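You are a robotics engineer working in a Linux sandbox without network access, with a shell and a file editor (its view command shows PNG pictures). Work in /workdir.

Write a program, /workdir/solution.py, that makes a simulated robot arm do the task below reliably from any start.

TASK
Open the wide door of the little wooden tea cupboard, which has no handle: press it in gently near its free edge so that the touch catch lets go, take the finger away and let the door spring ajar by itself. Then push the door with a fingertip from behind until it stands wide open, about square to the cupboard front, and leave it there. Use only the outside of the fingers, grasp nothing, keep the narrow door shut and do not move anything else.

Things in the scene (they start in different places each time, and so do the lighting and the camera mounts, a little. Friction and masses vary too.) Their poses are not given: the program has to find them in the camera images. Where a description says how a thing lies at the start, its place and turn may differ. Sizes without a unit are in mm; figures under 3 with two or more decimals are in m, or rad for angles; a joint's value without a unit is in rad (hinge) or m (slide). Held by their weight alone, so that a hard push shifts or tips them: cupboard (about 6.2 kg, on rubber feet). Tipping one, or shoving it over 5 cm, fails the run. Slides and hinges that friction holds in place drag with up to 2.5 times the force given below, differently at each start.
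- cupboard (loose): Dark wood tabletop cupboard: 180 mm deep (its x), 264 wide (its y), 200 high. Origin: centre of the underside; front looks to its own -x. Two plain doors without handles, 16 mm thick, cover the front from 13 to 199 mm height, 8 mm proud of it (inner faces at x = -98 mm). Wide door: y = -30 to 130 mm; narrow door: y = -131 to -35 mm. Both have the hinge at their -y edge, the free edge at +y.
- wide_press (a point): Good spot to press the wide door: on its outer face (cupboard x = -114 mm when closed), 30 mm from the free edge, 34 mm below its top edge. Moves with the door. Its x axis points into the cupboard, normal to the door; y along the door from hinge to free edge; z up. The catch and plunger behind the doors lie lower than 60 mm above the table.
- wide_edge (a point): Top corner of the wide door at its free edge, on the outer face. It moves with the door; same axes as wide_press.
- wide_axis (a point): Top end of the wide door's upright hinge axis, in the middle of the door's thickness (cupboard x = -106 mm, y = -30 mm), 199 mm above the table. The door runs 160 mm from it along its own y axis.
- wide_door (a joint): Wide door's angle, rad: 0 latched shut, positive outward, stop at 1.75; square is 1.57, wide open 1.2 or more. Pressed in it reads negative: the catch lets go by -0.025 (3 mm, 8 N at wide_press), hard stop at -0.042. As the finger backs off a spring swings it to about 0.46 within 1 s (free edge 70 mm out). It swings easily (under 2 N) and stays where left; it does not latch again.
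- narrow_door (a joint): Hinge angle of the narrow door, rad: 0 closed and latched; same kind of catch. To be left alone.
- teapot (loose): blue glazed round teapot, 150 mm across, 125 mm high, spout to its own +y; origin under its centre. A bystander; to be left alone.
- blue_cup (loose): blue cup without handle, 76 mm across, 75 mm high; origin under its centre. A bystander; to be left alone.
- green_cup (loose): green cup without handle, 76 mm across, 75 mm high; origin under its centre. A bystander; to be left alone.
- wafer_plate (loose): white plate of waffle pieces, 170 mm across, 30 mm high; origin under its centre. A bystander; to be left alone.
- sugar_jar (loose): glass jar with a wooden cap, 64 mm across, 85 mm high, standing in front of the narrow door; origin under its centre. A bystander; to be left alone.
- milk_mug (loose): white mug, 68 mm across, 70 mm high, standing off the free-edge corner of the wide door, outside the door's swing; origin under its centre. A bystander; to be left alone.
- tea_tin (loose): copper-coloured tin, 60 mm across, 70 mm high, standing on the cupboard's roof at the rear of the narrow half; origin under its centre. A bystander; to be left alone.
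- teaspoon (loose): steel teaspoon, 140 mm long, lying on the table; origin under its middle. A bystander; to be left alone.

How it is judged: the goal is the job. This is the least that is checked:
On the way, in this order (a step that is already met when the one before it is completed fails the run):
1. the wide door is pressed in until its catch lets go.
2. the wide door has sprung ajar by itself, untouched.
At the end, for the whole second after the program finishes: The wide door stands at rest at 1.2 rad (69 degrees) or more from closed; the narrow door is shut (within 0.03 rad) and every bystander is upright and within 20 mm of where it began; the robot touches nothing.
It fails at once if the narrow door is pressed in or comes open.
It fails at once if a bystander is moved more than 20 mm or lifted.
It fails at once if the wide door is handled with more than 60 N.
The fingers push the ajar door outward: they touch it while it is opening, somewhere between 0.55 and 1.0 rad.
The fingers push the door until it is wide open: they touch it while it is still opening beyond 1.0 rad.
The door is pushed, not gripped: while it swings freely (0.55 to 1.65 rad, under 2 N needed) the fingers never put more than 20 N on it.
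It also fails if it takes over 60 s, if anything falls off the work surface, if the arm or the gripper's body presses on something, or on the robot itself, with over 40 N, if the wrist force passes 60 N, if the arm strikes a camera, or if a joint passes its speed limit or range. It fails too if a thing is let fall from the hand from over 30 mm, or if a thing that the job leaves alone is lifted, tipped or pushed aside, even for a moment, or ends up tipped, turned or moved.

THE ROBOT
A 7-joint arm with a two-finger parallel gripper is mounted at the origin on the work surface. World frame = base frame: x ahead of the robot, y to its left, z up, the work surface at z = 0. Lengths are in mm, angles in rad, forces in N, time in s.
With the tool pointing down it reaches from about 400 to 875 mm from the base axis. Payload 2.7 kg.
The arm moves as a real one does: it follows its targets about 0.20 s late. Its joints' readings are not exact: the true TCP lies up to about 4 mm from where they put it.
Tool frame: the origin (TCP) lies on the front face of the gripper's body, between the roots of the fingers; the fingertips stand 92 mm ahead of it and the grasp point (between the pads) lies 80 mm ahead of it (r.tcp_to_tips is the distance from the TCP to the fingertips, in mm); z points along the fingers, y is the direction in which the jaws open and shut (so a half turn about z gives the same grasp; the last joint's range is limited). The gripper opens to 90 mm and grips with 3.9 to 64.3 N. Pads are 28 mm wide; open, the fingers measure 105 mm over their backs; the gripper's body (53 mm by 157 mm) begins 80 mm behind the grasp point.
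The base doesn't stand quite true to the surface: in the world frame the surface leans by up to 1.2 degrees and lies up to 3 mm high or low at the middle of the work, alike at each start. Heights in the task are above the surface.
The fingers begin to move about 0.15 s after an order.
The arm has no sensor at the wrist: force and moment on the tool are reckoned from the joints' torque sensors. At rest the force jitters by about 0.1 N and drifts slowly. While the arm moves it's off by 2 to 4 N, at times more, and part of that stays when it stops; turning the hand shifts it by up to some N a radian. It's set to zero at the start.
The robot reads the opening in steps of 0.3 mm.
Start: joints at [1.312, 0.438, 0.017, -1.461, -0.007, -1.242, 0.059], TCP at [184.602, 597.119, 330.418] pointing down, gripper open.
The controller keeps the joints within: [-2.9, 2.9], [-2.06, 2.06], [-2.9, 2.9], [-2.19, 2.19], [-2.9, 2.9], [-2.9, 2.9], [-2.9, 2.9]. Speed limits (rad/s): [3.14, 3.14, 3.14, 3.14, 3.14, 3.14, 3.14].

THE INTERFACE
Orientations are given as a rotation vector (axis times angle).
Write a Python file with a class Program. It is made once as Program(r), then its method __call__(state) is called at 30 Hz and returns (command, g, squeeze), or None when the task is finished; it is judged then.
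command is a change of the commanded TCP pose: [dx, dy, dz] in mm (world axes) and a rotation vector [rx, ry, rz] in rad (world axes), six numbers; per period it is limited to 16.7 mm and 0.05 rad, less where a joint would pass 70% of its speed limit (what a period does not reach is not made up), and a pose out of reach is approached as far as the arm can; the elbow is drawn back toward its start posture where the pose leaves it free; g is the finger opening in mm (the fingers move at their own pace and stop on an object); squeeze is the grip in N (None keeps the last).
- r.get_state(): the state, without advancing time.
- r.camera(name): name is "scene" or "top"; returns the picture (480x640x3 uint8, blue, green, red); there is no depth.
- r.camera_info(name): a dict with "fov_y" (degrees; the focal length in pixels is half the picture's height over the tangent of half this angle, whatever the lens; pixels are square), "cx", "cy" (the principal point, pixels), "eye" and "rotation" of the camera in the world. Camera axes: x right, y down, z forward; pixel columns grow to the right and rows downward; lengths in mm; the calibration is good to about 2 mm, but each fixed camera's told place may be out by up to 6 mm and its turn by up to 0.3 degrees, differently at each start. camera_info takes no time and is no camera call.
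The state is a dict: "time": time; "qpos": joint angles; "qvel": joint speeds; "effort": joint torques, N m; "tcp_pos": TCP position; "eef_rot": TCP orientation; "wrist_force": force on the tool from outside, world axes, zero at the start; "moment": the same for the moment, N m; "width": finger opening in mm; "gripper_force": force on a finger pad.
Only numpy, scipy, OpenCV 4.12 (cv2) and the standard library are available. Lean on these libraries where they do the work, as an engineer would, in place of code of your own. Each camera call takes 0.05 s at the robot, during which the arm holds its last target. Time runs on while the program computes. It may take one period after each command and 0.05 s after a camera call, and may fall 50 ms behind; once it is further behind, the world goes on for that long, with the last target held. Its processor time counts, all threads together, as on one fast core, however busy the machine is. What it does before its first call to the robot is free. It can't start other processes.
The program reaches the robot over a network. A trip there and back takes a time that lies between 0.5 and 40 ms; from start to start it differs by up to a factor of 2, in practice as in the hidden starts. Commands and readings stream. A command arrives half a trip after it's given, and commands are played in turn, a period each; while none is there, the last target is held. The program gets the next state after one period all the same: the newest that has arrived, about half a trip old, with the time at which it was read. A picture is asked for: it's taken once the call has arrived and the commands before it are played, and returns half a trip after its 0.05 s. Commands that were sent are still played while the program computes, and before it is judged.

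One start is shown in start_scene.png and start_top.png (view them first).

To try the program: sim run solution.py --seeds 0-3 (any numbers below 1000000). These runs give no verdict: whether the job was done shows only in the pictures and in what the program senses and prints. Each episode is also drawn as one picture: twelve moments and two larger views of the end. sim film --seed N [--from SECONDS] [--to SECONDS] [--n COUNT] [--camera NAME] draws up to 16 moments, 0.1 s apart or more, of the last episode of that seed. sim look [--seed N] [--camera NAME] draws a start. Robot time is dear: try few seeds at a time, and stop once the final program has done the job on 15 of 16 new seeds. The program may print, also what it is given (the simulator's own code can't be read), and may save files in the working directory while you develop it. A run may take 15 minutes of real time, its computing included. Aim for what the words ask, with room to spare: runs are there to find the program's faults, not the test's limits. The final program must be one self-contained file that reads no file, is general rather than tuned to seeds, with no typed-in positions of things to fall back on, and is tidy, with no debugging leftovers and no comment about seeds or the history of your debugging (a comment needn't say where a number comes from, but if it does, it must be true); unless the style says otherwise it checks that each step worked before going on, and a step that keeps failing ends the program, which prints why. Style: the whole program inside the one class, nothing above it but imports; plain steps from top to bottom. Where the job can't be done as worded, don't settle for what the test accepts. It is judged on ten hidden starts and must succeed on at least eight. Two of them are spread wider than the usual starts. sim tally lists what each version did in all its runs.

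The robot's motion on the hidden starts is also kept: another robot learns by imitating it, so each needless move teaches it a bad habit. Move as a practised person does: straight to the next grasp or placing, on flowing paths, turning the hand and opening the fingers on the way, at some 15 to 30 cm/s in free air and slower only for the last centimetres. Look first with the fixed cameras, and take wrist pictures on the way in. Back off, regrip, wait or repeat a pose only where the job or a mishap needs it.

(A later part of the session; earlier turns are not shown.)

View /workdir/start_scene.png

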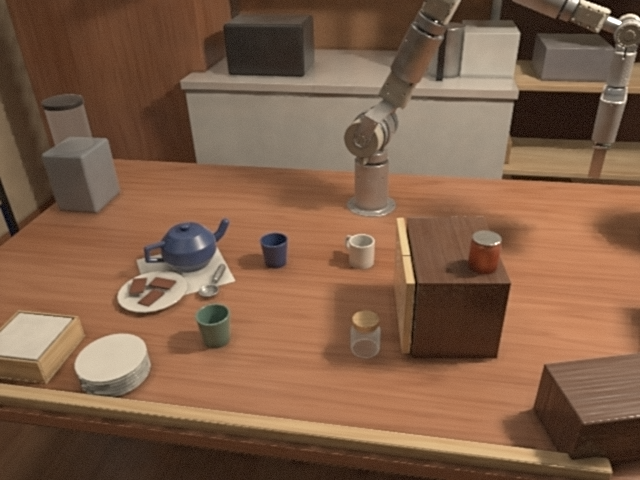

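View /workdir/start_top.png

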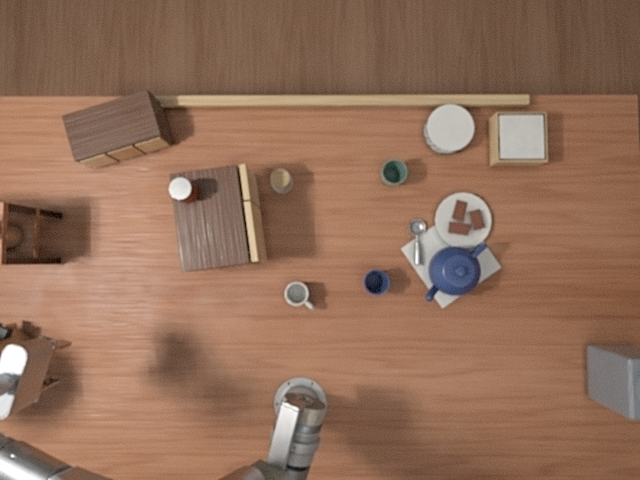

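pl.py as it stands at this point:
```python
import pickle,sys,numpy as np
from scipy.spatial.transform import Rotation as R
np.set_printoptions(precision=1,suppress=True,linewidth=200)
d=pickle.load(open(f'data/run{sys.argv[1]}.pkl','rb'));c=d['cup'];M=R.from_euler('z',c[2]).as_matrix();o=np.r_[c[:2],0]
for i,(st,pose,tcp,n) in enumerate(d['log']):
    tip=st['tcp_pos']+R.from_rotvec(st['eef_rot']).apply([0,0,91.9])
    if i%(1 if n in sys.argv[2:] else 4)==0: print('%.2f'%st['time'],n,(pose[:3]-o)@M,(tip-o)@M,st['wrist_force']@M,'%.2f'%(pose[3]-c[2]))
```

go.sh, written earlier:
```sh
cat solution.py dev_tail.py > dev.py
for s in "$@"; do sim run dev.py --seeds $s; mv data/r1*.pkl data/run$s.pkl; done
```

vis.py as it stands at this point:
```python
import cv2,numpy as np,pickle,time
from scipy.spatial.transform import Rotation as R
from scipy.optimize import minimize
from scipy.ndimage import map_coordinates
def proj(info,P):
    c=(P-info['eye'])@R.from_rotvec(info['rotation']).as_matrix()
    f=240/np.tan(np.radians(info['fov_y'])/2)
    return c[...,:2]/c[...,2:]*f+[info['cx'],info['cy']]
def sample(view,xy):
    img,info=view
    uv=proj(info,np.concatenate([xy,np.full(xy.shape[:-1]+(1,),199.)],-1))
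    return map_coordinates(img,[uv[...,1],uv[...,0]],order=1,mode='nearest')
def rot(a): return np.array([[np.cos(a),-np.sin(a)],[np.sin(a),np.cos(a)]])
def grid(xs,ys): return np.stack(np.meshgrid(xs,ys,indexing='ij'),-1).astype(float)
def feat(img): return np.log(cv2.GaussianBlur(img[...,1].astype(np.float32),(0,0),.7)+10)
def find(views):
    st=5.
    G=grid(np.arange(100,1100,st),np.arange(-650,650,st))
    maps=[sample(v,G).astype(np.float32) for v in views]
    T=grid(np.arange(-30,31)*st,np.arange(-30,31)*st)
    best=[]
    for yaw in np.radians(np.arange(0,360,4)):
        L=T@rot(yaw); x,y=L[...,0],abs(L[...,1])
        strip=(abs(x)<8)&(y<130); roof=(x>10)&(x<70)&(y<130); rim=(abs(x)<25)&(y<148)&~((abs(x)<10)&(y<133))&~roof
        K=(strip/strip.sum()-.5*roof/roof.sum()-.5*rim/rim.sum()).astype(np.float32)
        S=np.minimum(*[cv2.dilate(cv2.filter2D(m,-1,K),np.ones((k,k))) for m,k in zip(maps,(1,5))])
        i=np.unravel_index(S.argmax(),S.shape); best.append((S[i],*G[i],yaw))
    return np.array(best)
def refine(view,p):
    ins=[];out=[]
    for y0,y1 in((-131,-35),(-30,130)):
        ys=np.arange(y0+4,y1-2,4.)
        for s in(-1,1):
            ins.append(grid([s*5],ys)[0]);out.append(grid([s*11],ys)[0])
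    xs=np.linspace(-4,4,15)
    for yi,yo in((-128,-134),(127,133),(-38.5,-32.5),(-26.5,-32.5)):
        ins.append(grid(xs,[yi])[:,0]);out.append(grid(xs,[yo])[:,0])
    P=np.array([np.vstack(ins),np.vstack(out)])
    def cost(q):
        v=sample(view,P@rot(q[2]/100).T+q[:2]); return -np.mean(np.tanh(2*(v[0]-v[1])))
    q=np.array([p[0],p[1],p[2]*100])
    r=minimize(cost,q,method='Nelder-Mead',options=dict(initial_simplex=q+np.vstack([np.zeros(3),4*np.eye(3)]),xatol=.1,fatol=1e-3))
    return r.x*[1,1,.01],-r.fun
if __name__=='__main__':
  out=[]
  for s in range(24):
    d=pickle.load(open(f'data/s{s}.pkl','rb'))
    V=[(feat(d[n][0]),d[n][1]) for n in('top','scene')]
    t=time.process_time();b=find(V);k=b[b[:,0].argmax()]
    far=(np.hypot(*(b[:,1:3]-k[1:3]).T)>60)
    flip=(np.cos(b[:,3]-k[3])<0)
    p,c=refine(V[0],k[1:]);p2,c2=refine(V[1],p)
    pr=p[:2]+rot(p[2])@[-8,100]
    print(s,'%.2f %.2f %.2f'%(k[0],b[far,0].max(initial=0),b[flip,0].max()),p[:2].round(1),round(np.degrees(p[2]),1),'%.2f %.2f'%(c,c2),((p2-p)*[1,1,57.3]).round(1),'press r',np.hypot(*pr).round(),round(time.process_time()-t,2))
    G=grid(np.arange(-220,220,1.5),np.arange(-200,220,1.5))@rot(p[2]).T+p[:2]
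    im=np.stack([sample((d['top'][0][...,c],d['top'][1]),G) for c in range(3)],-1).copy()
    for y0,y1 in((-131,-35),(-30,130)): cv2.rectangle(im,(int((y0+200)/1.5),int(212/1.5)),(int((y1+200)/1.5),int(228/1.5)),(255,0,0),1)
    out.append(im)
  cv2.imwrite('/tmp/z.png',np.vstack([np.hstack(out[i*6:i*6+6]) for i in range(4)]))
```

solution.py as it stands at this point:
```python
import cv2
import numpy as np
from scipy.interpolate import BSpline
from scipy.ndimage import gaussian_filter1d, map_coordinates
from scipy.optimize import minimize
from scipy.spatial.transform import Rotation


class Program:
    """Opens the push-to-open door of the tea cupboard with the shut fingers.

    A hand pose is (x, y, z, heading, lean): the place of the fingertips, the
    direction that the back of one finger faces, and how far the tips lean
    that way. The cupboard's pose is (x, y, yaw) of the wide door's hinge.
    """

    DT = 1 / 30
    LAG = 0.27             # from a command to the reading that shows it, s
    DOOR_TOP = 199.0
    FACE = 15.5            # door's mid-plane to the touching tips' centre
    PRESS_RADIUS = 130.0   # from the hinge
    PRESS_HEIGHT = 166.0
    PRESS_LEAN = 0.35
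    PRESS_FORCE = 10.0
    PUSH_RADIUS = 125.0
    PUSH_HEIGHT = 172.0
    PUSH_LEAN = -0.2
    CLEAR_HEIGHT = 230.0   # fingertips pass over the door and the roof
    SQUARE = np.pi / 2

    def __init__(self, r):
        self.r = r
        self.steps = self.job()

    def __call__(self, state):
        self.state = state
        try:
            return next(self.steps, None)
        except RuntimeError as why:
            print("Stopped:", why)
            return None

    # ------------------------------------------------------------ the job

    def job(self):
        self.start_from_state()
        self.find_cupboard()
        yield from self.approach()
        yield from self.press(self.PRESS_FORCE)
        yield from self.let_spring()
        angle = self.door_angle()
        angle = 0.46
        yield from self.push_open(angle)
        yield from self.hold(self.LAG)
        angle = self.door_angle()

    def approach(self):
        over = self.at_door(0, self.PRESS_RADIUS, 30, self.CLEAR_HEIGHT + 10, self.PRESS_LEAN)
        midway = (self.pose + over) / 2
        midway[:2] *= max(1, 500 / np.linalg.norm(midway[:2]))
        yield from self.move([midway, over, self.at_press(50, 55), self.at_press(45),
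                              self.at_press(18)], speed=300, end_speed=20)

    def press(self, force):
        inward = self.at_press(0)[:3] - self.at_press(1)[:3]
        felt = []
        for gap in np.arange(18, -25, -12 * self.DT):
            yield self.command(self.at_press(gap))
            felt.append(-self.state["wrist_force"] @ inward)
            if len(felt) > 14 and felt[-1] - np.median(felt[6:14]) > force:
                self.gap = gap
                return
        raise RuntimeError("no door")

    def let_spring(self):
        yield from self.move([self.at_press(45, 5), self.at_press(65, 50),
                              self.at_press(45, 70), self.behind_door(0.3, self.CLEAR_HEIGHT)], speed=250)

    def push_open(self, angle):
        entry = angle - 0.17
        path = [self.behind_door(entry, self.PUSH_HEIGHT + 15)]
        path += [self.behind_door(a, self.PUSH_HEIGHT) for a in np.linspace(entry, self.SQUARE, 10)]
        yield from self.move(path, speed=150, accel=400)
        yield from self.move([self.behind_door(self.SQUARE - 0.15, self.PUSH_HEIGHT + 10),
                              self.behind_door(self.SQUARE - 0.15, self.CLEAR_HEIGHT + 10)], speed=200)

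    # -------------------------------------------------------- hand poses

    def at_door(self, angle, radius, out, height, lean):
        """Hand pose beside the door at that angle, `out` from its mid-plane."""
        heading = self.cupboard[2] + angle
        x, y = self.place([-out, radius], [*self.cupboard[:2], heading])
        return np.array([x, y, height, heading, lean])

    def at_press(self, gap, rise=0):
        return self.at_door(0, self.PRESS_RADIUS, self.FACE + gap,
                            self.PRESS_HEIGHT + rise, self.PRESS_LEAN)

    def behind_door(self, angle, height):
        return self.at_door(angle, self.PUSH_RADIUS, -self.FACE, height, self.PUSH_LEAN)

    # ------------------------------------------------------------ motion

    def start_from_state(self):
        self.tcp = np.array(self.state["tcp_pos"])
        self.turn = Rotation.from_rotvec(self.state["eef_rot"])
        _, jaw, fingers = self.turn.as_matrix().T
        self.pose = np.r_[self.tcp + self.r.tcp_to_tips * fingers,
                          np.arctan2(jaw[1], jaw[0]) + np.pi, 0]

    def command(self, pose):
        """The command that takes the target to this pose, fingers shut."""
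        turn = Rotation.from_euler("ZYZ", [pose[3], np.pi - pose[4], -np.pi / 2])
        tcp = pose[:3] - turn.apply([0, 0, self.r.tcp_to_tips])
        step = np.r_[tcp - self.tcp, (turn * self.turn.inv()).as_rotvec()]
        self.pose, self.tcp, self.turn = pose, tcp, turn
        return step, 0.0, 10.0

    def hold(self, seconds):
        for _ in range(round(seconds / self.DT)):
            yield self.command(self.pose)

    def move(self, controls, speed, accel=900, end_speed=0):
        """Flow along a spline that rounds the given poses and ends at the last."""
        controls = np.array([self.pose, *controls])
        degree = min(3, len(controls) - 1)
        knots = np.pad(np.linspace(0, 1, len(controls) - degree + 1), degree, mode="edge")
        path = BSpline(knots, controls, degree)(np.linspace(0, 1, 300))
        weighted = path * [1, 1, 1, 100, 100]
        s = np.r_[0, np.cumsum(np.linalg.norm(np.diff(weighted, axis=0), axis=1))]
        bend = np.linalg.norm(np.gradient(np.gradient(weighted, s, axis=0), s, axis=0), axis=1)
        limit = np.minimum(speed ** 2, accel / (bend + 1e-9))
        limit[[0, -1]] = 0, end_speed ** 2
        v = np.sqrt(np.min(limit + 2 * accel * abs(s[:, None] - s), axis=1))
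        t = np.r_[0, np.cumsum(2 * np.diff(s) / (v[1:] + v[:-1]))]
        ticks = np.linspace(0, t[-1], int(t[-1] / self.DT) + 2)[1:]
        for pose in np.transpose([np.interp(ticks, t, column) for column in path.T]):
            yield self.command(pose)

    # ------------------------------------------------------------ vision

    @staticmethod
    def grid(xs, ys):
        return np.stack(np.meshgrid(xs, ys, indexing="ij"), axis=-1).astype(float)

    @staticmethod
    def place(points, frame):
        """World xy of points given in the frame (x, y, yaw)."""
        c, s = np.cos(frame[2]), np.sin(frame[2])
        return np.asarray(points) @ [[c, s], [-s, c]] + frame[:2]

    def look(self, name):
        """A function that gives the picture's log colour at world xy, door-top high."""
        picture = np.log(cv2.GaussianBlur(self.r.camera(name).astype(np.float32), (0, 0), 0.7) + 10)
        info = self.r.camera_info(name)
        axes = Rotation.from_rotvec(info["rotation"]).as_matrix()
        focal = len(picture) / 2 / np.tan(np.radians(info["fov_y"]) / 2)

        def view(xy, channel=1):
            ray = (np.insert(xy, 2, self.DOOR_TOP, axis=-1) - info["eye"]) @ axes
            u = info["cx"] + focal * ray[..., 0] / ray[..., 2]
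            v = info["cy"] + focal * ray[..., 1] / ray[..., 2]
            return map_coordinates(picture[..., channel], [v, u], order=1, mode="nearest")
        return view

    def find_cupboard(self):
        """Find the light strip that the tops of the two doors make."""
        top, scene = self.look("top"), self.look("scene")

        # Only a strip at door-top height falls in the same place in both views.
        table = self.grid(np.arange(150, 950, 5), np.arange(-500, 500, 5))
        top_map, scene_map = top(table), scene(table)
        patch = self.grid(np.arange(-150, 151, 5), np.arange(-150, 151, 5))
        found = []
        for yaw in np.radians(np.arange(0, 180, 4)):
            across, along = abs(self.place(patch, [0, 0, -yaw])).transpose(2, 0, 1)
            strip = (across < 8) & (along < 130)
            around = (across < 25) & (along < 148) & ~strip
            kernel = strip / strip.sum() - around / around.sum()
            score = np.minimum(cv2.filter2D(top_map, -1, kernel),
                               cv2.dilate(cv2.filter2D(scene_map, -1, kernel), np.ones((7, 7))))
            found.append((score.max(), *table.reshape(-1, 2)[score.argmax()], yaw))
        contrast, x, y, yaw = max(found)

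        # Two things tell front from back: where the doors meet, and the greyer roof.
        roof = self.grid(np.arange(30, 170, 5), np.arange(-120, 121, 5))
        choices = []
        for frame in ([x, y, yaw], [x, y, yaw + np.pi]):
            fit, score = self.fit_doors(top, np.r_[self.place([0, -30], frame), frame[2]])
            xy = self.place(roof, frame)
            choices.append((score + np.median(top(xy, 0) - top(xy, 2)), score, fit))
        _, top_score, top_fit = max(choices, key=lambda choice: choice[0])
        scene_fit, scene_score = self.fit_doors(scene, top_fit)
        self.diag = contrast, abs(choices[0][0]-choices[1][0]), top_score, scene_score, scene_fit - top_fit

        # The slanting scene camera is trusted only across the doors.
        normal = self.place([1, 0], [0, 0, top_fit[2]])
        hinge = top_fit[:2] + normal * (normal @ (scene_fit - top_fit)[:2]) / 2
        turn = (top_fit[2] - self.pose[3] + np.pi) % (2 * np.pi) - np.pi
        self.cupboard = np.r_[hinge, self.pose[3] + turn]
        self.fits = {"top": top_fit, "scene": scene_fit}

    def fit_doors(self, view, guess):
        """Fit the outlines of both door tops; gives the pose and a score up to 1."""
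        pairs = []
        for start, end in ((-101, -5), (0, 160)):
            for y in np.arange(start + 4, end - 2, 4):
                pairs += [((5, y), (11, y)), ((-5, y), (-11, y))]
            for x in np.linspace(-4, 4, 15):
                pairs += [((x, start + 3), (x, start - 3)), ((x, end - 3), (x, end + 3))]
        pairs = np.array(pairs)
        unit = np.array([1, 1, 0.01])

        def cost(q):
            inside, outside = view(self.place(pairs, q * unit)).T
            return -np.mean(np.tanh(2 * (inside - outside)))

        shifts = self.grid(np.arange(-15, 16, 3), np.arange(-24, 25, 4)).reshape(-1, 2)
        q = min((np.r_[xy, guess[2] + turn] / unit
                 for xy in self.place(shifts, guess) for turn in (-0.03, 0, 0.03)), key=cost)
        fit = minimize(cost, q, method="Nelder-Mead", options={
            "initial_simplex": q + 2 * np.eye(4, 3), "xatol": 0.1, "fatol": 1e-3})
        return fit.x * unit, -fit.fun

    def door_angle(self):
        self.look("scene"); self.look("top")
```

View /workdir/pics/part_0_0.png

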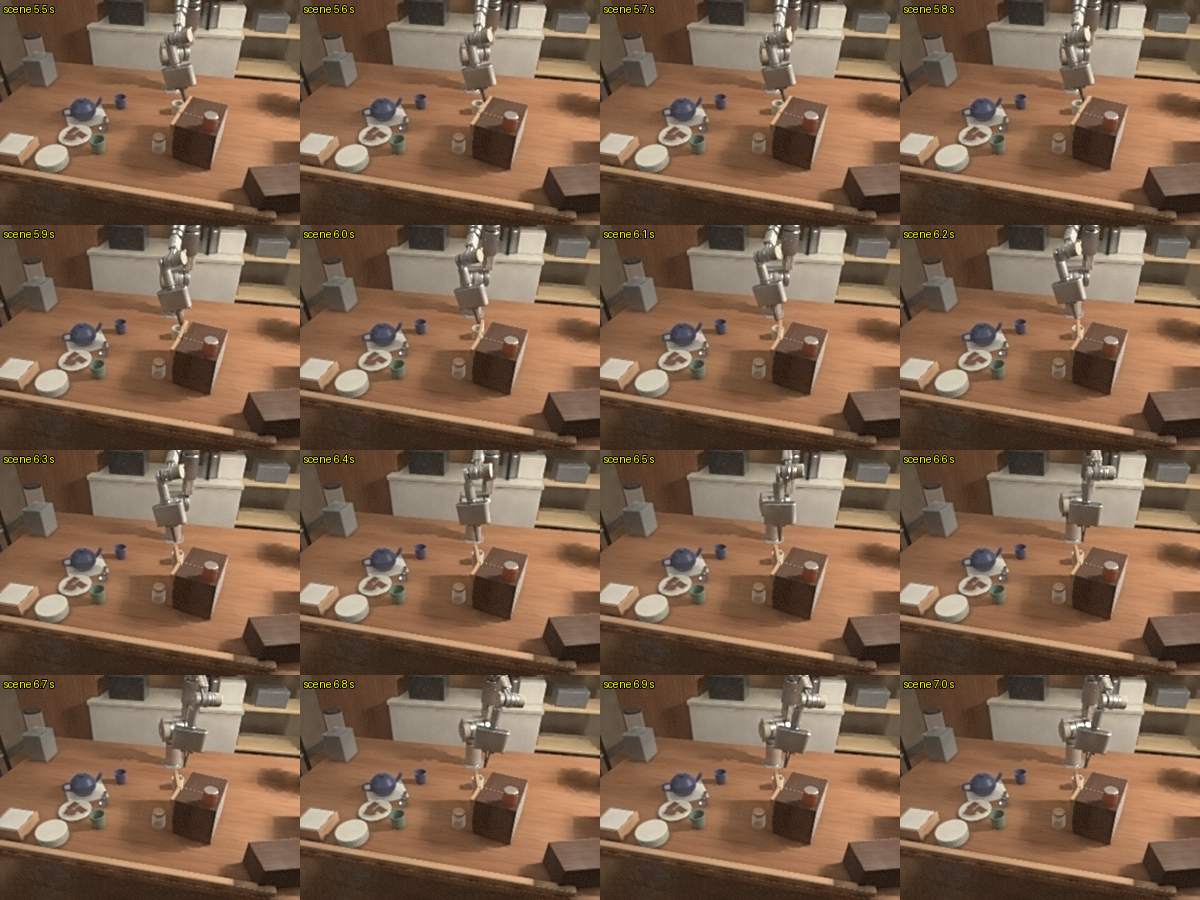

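```bash
cd /workdir; python3 - <<'E'
s=open('solution.py').read()
a=s.index("    def press(self");b=s.index("    # -------------------------------------------------------- hand poses")
s=s[:a]+'''    def press(self, force):
        """Creep up to the door, slow down on touching it and press with this force."""
        inward = self.at_press(0)[:3] - self.at_press(1)[:3]
        gap, speed, felt = self.STANDOFF, self.CREEP, []
        while gap > -self.STANDOFF - 15:
            gap -= speed * self.DT
            yield self.command(self.at_press(gap))
            felt.append(-self.state["wrist_force"] @ inward)
            # The first readings, taken in free air, give the zero.
            load = np.mean(felt[-2:]) - np.median(felt[:12])
            if load > force:
                return
            speed = self.CREEP / 3 if load > 3.5 else self.CREEP
        yield from self.move([self.at_press(self.STANDOFF)], speed=100)
        raise RuntimeError("the finger did not meet the door")

    def let_spring(self):
        yield from self.move([self.at_press(65, 5), self.at_press(85, 50),
                              self.at_press(55, 70), self.behind_door(0.3, self.CLEAR_HEIGHT)], speed=300, accel=1500)

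    def push_open(self, angle):
        entry = angle - 0.17
        path = [self.behind_door(entry, self.PUSH_HEIGHT + 15)]
        path += [self.behind_door(a, self.PUSH_HEIGHT) for a in np.linspace(entry, self.SQUARE + 0.03, 10)]
        yield from self.move(path, speed=170, accel=500)
        yield from self.move([self.behind_door(self.SQUARE - 0.1, self.PUSH_HEIGHT + 10),
                              self.behind_door(self.SQUARE - 0.1, self.CLEAR_HEIGHT + 10)], speed=200)

'''+s[b:]
s=s.replace("    PRESS_FORCE = 10.0\n","    PRESS_FORCE = 11.0\n    STANDOFF = 16.0        # where the slow approach begins\n    CREEP = 24.0           # mm/s\n").replace("self.at_press(18)], speed=300, end_speed=20","self.at_press(self.STANDOFF)], speed=300, end_speed=self.CREEP")
open('solution.py','w').write(s)
E
bash go.sh 12 6 17 18
cat > rect.py <<'E'
import pickle,sys,cv2,numpy as np
from vis import *
rows=[]
for s in sys.argv[1:]:
    d=pickle.load(open(f'data/run{s}.pkl','rb'));row=[]
    for t,n,im,info in d['pics']:
        p=d['fits'][n]
        G=grid(np.arange(-200,100,1.),np.arange(-120,200,1.))@rot(p[2]).T+p[:2]
        o=np.stack([sample((im[...,c],info),G) for c in range(3)],-1).copy()
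        for a in(0,.46,1.57): cv2.circle(o,(int(120+160*np.cos(a)),int(200-160*np.sin(a))),2,(255,0,0),-1)
        cv2.circle(o,(120,200),2,(255,0,0),-1)
        row.append(o)
    rows.append(np.hstack(row))
cv2.imwrite('/tmp/z.png',np.vstack(rows))
E
python3 rect.py 0 12 6 17 18; python3 pl.py 12 press
```

View /tmp/z.png

```text
seed 12: ran (9.7 s, 0.25 s of it while the program computed)
  peaks (forces smoothed over 0.04 s; joint_speed as a share of its limit): {'wrist_N': 16.9, 'joint_speed': 0.44}
seed 12 drawn, picture: /workdir/pics/film_29_12.png
1 run
seed 6: ran (10.78 s, 0.24 s of it while the program computed)
  peaks (forces smoothed over 0.04 s; joint_speed as a share of its limit): {'wrist_N': 11.43, 'joint_speed': 0.42}
seed 6 drawn, picture: /workdir/pics/film_30_6.png
1 run
seed 17: ran (10.83 s, 0.25 s of it while the program computed)
  peaks (forces smoothed over 0.04 s; joint_speed as a share of its limit): {'wrist_N': 12.12, 'joint_speed': 0.45}
seed 17 drawn, picture: /workdir/pics/film_31_17.png
1 run
seed 18: ran (10.12 s, 0.24 s of it while the program computed)
  peaks (forces smoothed over 0.04 s; joint_speed as a share of its limit): {'wrist_N': 12.51, 'joint_speed': 0.44}
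seed 18 drawn, picture: /workdir/pics/film_32_18.png
1 run
0.00 approach [293.  653.8 237.6] [293.9 655.7 237.6] [0. 0. 0.] 1.79
0.49 approach [288.7 644.6 237.7] [293.9 655.7 237.6] [-0.2  0.3 -0.2] 1.76
0.62 approach [277.3 620.9 237.8] [291.7 654.  236.7] [-0.5  4.4  0.1] 1.68
0.76 approach [261.  587.2 237.9] [284.4 638.3 237. ] [-1.7  4.   0.5] 1.57
0.89 approach [243.9 553.1 238.1] [271.7 609.  238.1] [0.1 5.1 0.5] 1.45
1.02 approach [226.4 519.3 238.2] [256.1 575.9 238.8] [ 1.3  4.2 -1.4] 1.34
1.16 approach [208.4 485.6 238.3] [239.1 542.  239.1] [0.6 4.2 0.9] 1.23
1.29 approach [190.  452.2 238.4] [221.5 508.2 239.4] [ 1.3  4.3 -0.7] 1.12
1.43 approach [171.  419.1 238.5] [203.3 474.6 239.5] [1.2 2.8 0.5] 1.01
1.56 approach [151.5 386.2 238.6] [184.7 441.3 239.6] [ 0.   3.6 -1.5] 0.89
1.69 approach [131.3 353.8 238.6] [165.5 408.3 239.7] [1.2 3.  0.5] 0.78
1.82 approach [110.4 321.8 238.6] [145.7 375.7 239.7] [ 1.3  3.6 -0.1] 0.67
1.96 approach [ 88.8 290.2 238.4] [125.3 343.5 239.7] [ 0.6  3.1 -0.7] 0.56
2.09 approach [ 66.3 259.2 238.1] [104.2 311.7 239.6] [1.6 4.6 0.9] 0.46
2.23 approach [ 42.9 228.9 237.7] [ 82.3 280.5 239.4] [0.6 4.7 0.5] 0.35
2.36 approach [ 18.4 199.4 236.8] [ 59.5 249.8 239.1] [ 1.2  2.3 -0.4] 0.25
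2.49 approach [ -7.1 170.6 235.1] [ 35.8 219.8 238.5] [2.2 1.9 1.4] 0.14
2.62 approach [-33.2 144.8 231.3] [ 11.1 190.6 238.7] [2.2 3.6 0.7] 0.05
2.76 approach [-51.2 131.7 223. ] [-14.6 162.7 238.5] [2.1 1.9 0.8] 0.01
2.89 approach [-59.4 130.  205.4] [-37.7 141.9 233.3] [1.3 1.2 1.7] -0.00
3.02 approach [-56.8 130.  180.2] [-53.7 131.5 222. ] [0.9 2.4 1.6] -0.00
3.16 approach [-42.5 130.  167.6] [-61.5 127.6 201.8] [1.  1.7 2.1] 0.00
3.29 approach [-31.5 130.  166. ] [-54.9 127.6 183. ] [-0.9  2.6  0.9] 0.00
3.33 press [-30.7 130.  166. ] [-51.3 127.8 179.5] [0.7 1.4 0.8] 0.00
3.36 press [-29.9 130.  166. ] [-47.8 127.9 176.6] [0.3 2.2 1.4] 0.00
3.39 press [-29.1 130.  166. ] [-44.5 127.9 174.3] [0.8 0.6 0.9] 0.00
3.42 press [-28.3 130.  166. ] [-41.8 128.1 172.3] [0.6 0.9 1.3] 0.00
3.46 press [-27.5 130.  166. ] [-39.6 128.4 170.7] [-0.2  1.7  1.2] 0.00
3.49 press [-26.7 130.  166. ] [-37.7 128.6 169.5] [1.  2.2 1. ] 0.00
3.52 press [-25.9 130.  166. ] [-36.1 128.9 168.5] [0.9 2.3 1.4] 0.00
3.56 press [-25.1 130.  166. ] [-34.7 129.2 167.9] [1.1 1.9 0.6] 0.00
3.59 press [-24.3 130.  166. ] [-33.3 129.6 167.3] [0.7 0.6 1.7] 0.00
3.62 press [-23.5 130.  166. ] [-31.9 130.  166.9] [0.8 0.8 0.9] 0.00
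3.66 press [-22.7 130.  166. ] [-30.6 130.4 166.6] [0.5 0.7 1.2] 0.00
3.69 press [-21.9 130.  166. ] [-29.3 130.8 166.3] [-0.1 -0.5  0.8] 0.00
3.73 press [-21.1 130.  166. ] [-28.1 131.2 166.1] [ 0.6 -0.2 -0.7] 0.00
3.76 press [-20.3 130.  166. ] [-26.9 131.6 165.9] [ 0.1  1.3 -0.7] 0.00
3.79 press [-19.5 130.  166. ] [-25.7 131.9 165.8] [-0.9  2.  -1.1] 0.00
3.83 press [-18.7 130.  166. ] [-24.4 131.9 165.9] [-0.4  2.  -1.2] 0.00
3.86 press [-17.9 130.  166. ] [-23.3 131.8 166. ] [0.5 0.9 0.2] 0.00
3.89 press [-17.1 130.  166. ] [-22.5 131.7 166.1] [-3.3  1.6  0.2] 0.00
3.92 press [-16.8 130.  166. ] [-22.  131.7 166.1] [-4.1  3.2  0.6] 0.00
3.96 press [-16.6 130.  166. ] [-21.4 131.7 166.1] [-6.2  3.5  1.5] 0.00
3.99 press [-16.3 130.  166. ] [-20.8 131.7 166. ] [-7.2  4.1  1.8] 0.00
4.03 press [-16. 130. 166.] [-20.1 131.8 166. ] [-7.9  3.6  1.7] 0.00
4.06 press [-15.8 130.  166. ] [-19.4 131.8 166. ] [-8.1  2.8  2.1] 0.00
4.09 press [-15.5 130.  166. ] [-18.7 131.8 166. ] [-8.2  2.7  2.8] 0.00
4.12 press [-15.2 130.  166. ] [-18.1 131.9 166. ] [-8.7  2.5  3.3] 0.00
4.16 press [-15. 130. 166.] [-17.6 131.9 165.9] [-9.1  2.6  4.3] 0.00
4.19 press [-14.7 130.  166. ] [-17.2 131.9 165.9] [-8.6  2.3  5.2] 0.00
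4.22 press [-14.4 130.  166. ] [-16.9 131.9 165.9] [-10.6   2.9   6.8] 0.00
4.36 let_spring [-26.8 130.  167.2] [-16.8 131.8 165.5] [-12.3   4.   11.5] 0.00
4.49 let_spring [-60.8 130.  174.9] [-17.9 130.3 165.4] [ 1.1  5.2 -1.7] -0.00
4.62 let_spring [-85.8 130.  194.3] [-33.4 128.9 169.7] [ 3.8  1.9 -0.8] 0.00
4.76 let_spring [-85.1 130.  218.2] [-62.2 129.2 182.5] [ 2.3  0.4 -0.5] 0.00
4.89 let_spring [-66.1 128.8 230. ] [-78.6 132.4 199.8] [ 1.6  2.1 -2.6] 0.06
5.03 let_spring [-39.7 126.1 231.6] [-80.5 129.1 217.6] [-1.1  1.6 -1.8] 0.20
5.16 let_spring [-24.  124.2 230.2] [-58.9 126.7 229.4] [-1.6  1.9  0.8] 0.29
5.40 push_open [-22.1 124.  228. ] [-20.4 126.2 229.4] [1.3 1.3 1.9] 0.30
5.53 push_open [-21.9 124.  220.1] [-16.8 125.5 229. ] [-0.3  1.2  0.1] 0.30
5.67 push_open [-21.4 124.1 202.7] [-15.8 125.2 226.3] [-0.1  2.   0.3] 0.29
5.80 push_open [-21.6 124.  184.4] [-11.3 124.1 216. ] [0.9 2.2 2.6] 0.30
5.93 push_open [-24.2 123.4 175.3] [-11.2 126.1 196.8] [3.  1.  1.3] 0.32
6.07 push_open [-33.2 121.1 172.1] [-13.4 126.5 181.9] [3.  0.7 0.7] 0.39
6.20 push_open [-48.5 115.8 172. ] [-19.3 124.9 173.5] [ 1.8  1.3 -0.4] 0.52
6.33 push_open [-64.2 107.9 172. ] [-31.1 122.5 168. ] [ 2.5  2.  -0.9] 0.66
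6.47 push_open [-78.6  97.9 172. ] [-46.2 117.3 167.2] [2.  3.1 1.2] 0.80
6.60 push_open [-91.5  85.9 172. ] [-61.2 110.6 167.1] [1.6 3.6 0.5] 0.94
6.73 push_open [-102.6   72.3  172. ] [-75.9 101.2 167. ] [3.3 4.  0.4] 1.08
6.87 push_open [-111.7   57.3  172. ] [-89.7  89.4 166.9] [-0.6  5.5 -0.1] 1.22
7.00 push_open [-118.5   41.1  172. ] [-102.7   76.   166.6] [3.3 3.5 1.1] 1.36
7.13 push_open [-122.8   25.2  172. ] [-113.1   64.   166.9] [ 1.   4.1 -1. ] 1.49
7.27 push_open [-124.8   15.1  172. ] [-120.9   49.   167.8] [-0.9  6.  -1.4] 1.57
7.40 push_open [-125.4   11.7  172. ] [-125.8   35.6  167.9] [-0.4  3.5 -1.4] 1.60
7.53 push_open [-124.6   16.6  176.6] [-127.9   27.7  168. ] [-0.8  4.2 -0.1] 1.56
7.67 push_open [-123.4   24.4  196.6] [-126.8   24.9  169.4] [-2.4  2.8 -1.9] 1.50
7.80 push_open [-122.9   27.5  222.4] [-121.5   29.8  177.9] [-0.1  1.5 -0.8] 1.47
7.93 push_open [-122.8   27.9  238. ] [-118.6   34.9  198.6] [ 0.3  1.5 -1.7] 1.47
8.07 hold [-122.8   27.9  240. ] [-117.8   35.9  219.8] [-0.4  1.7 -0.3] 1.47
8.20 hold [-122.8   27.9  240. ] [-119.1   35.9  232.1] [-0.2  0.3 -2.6] 1.47
```

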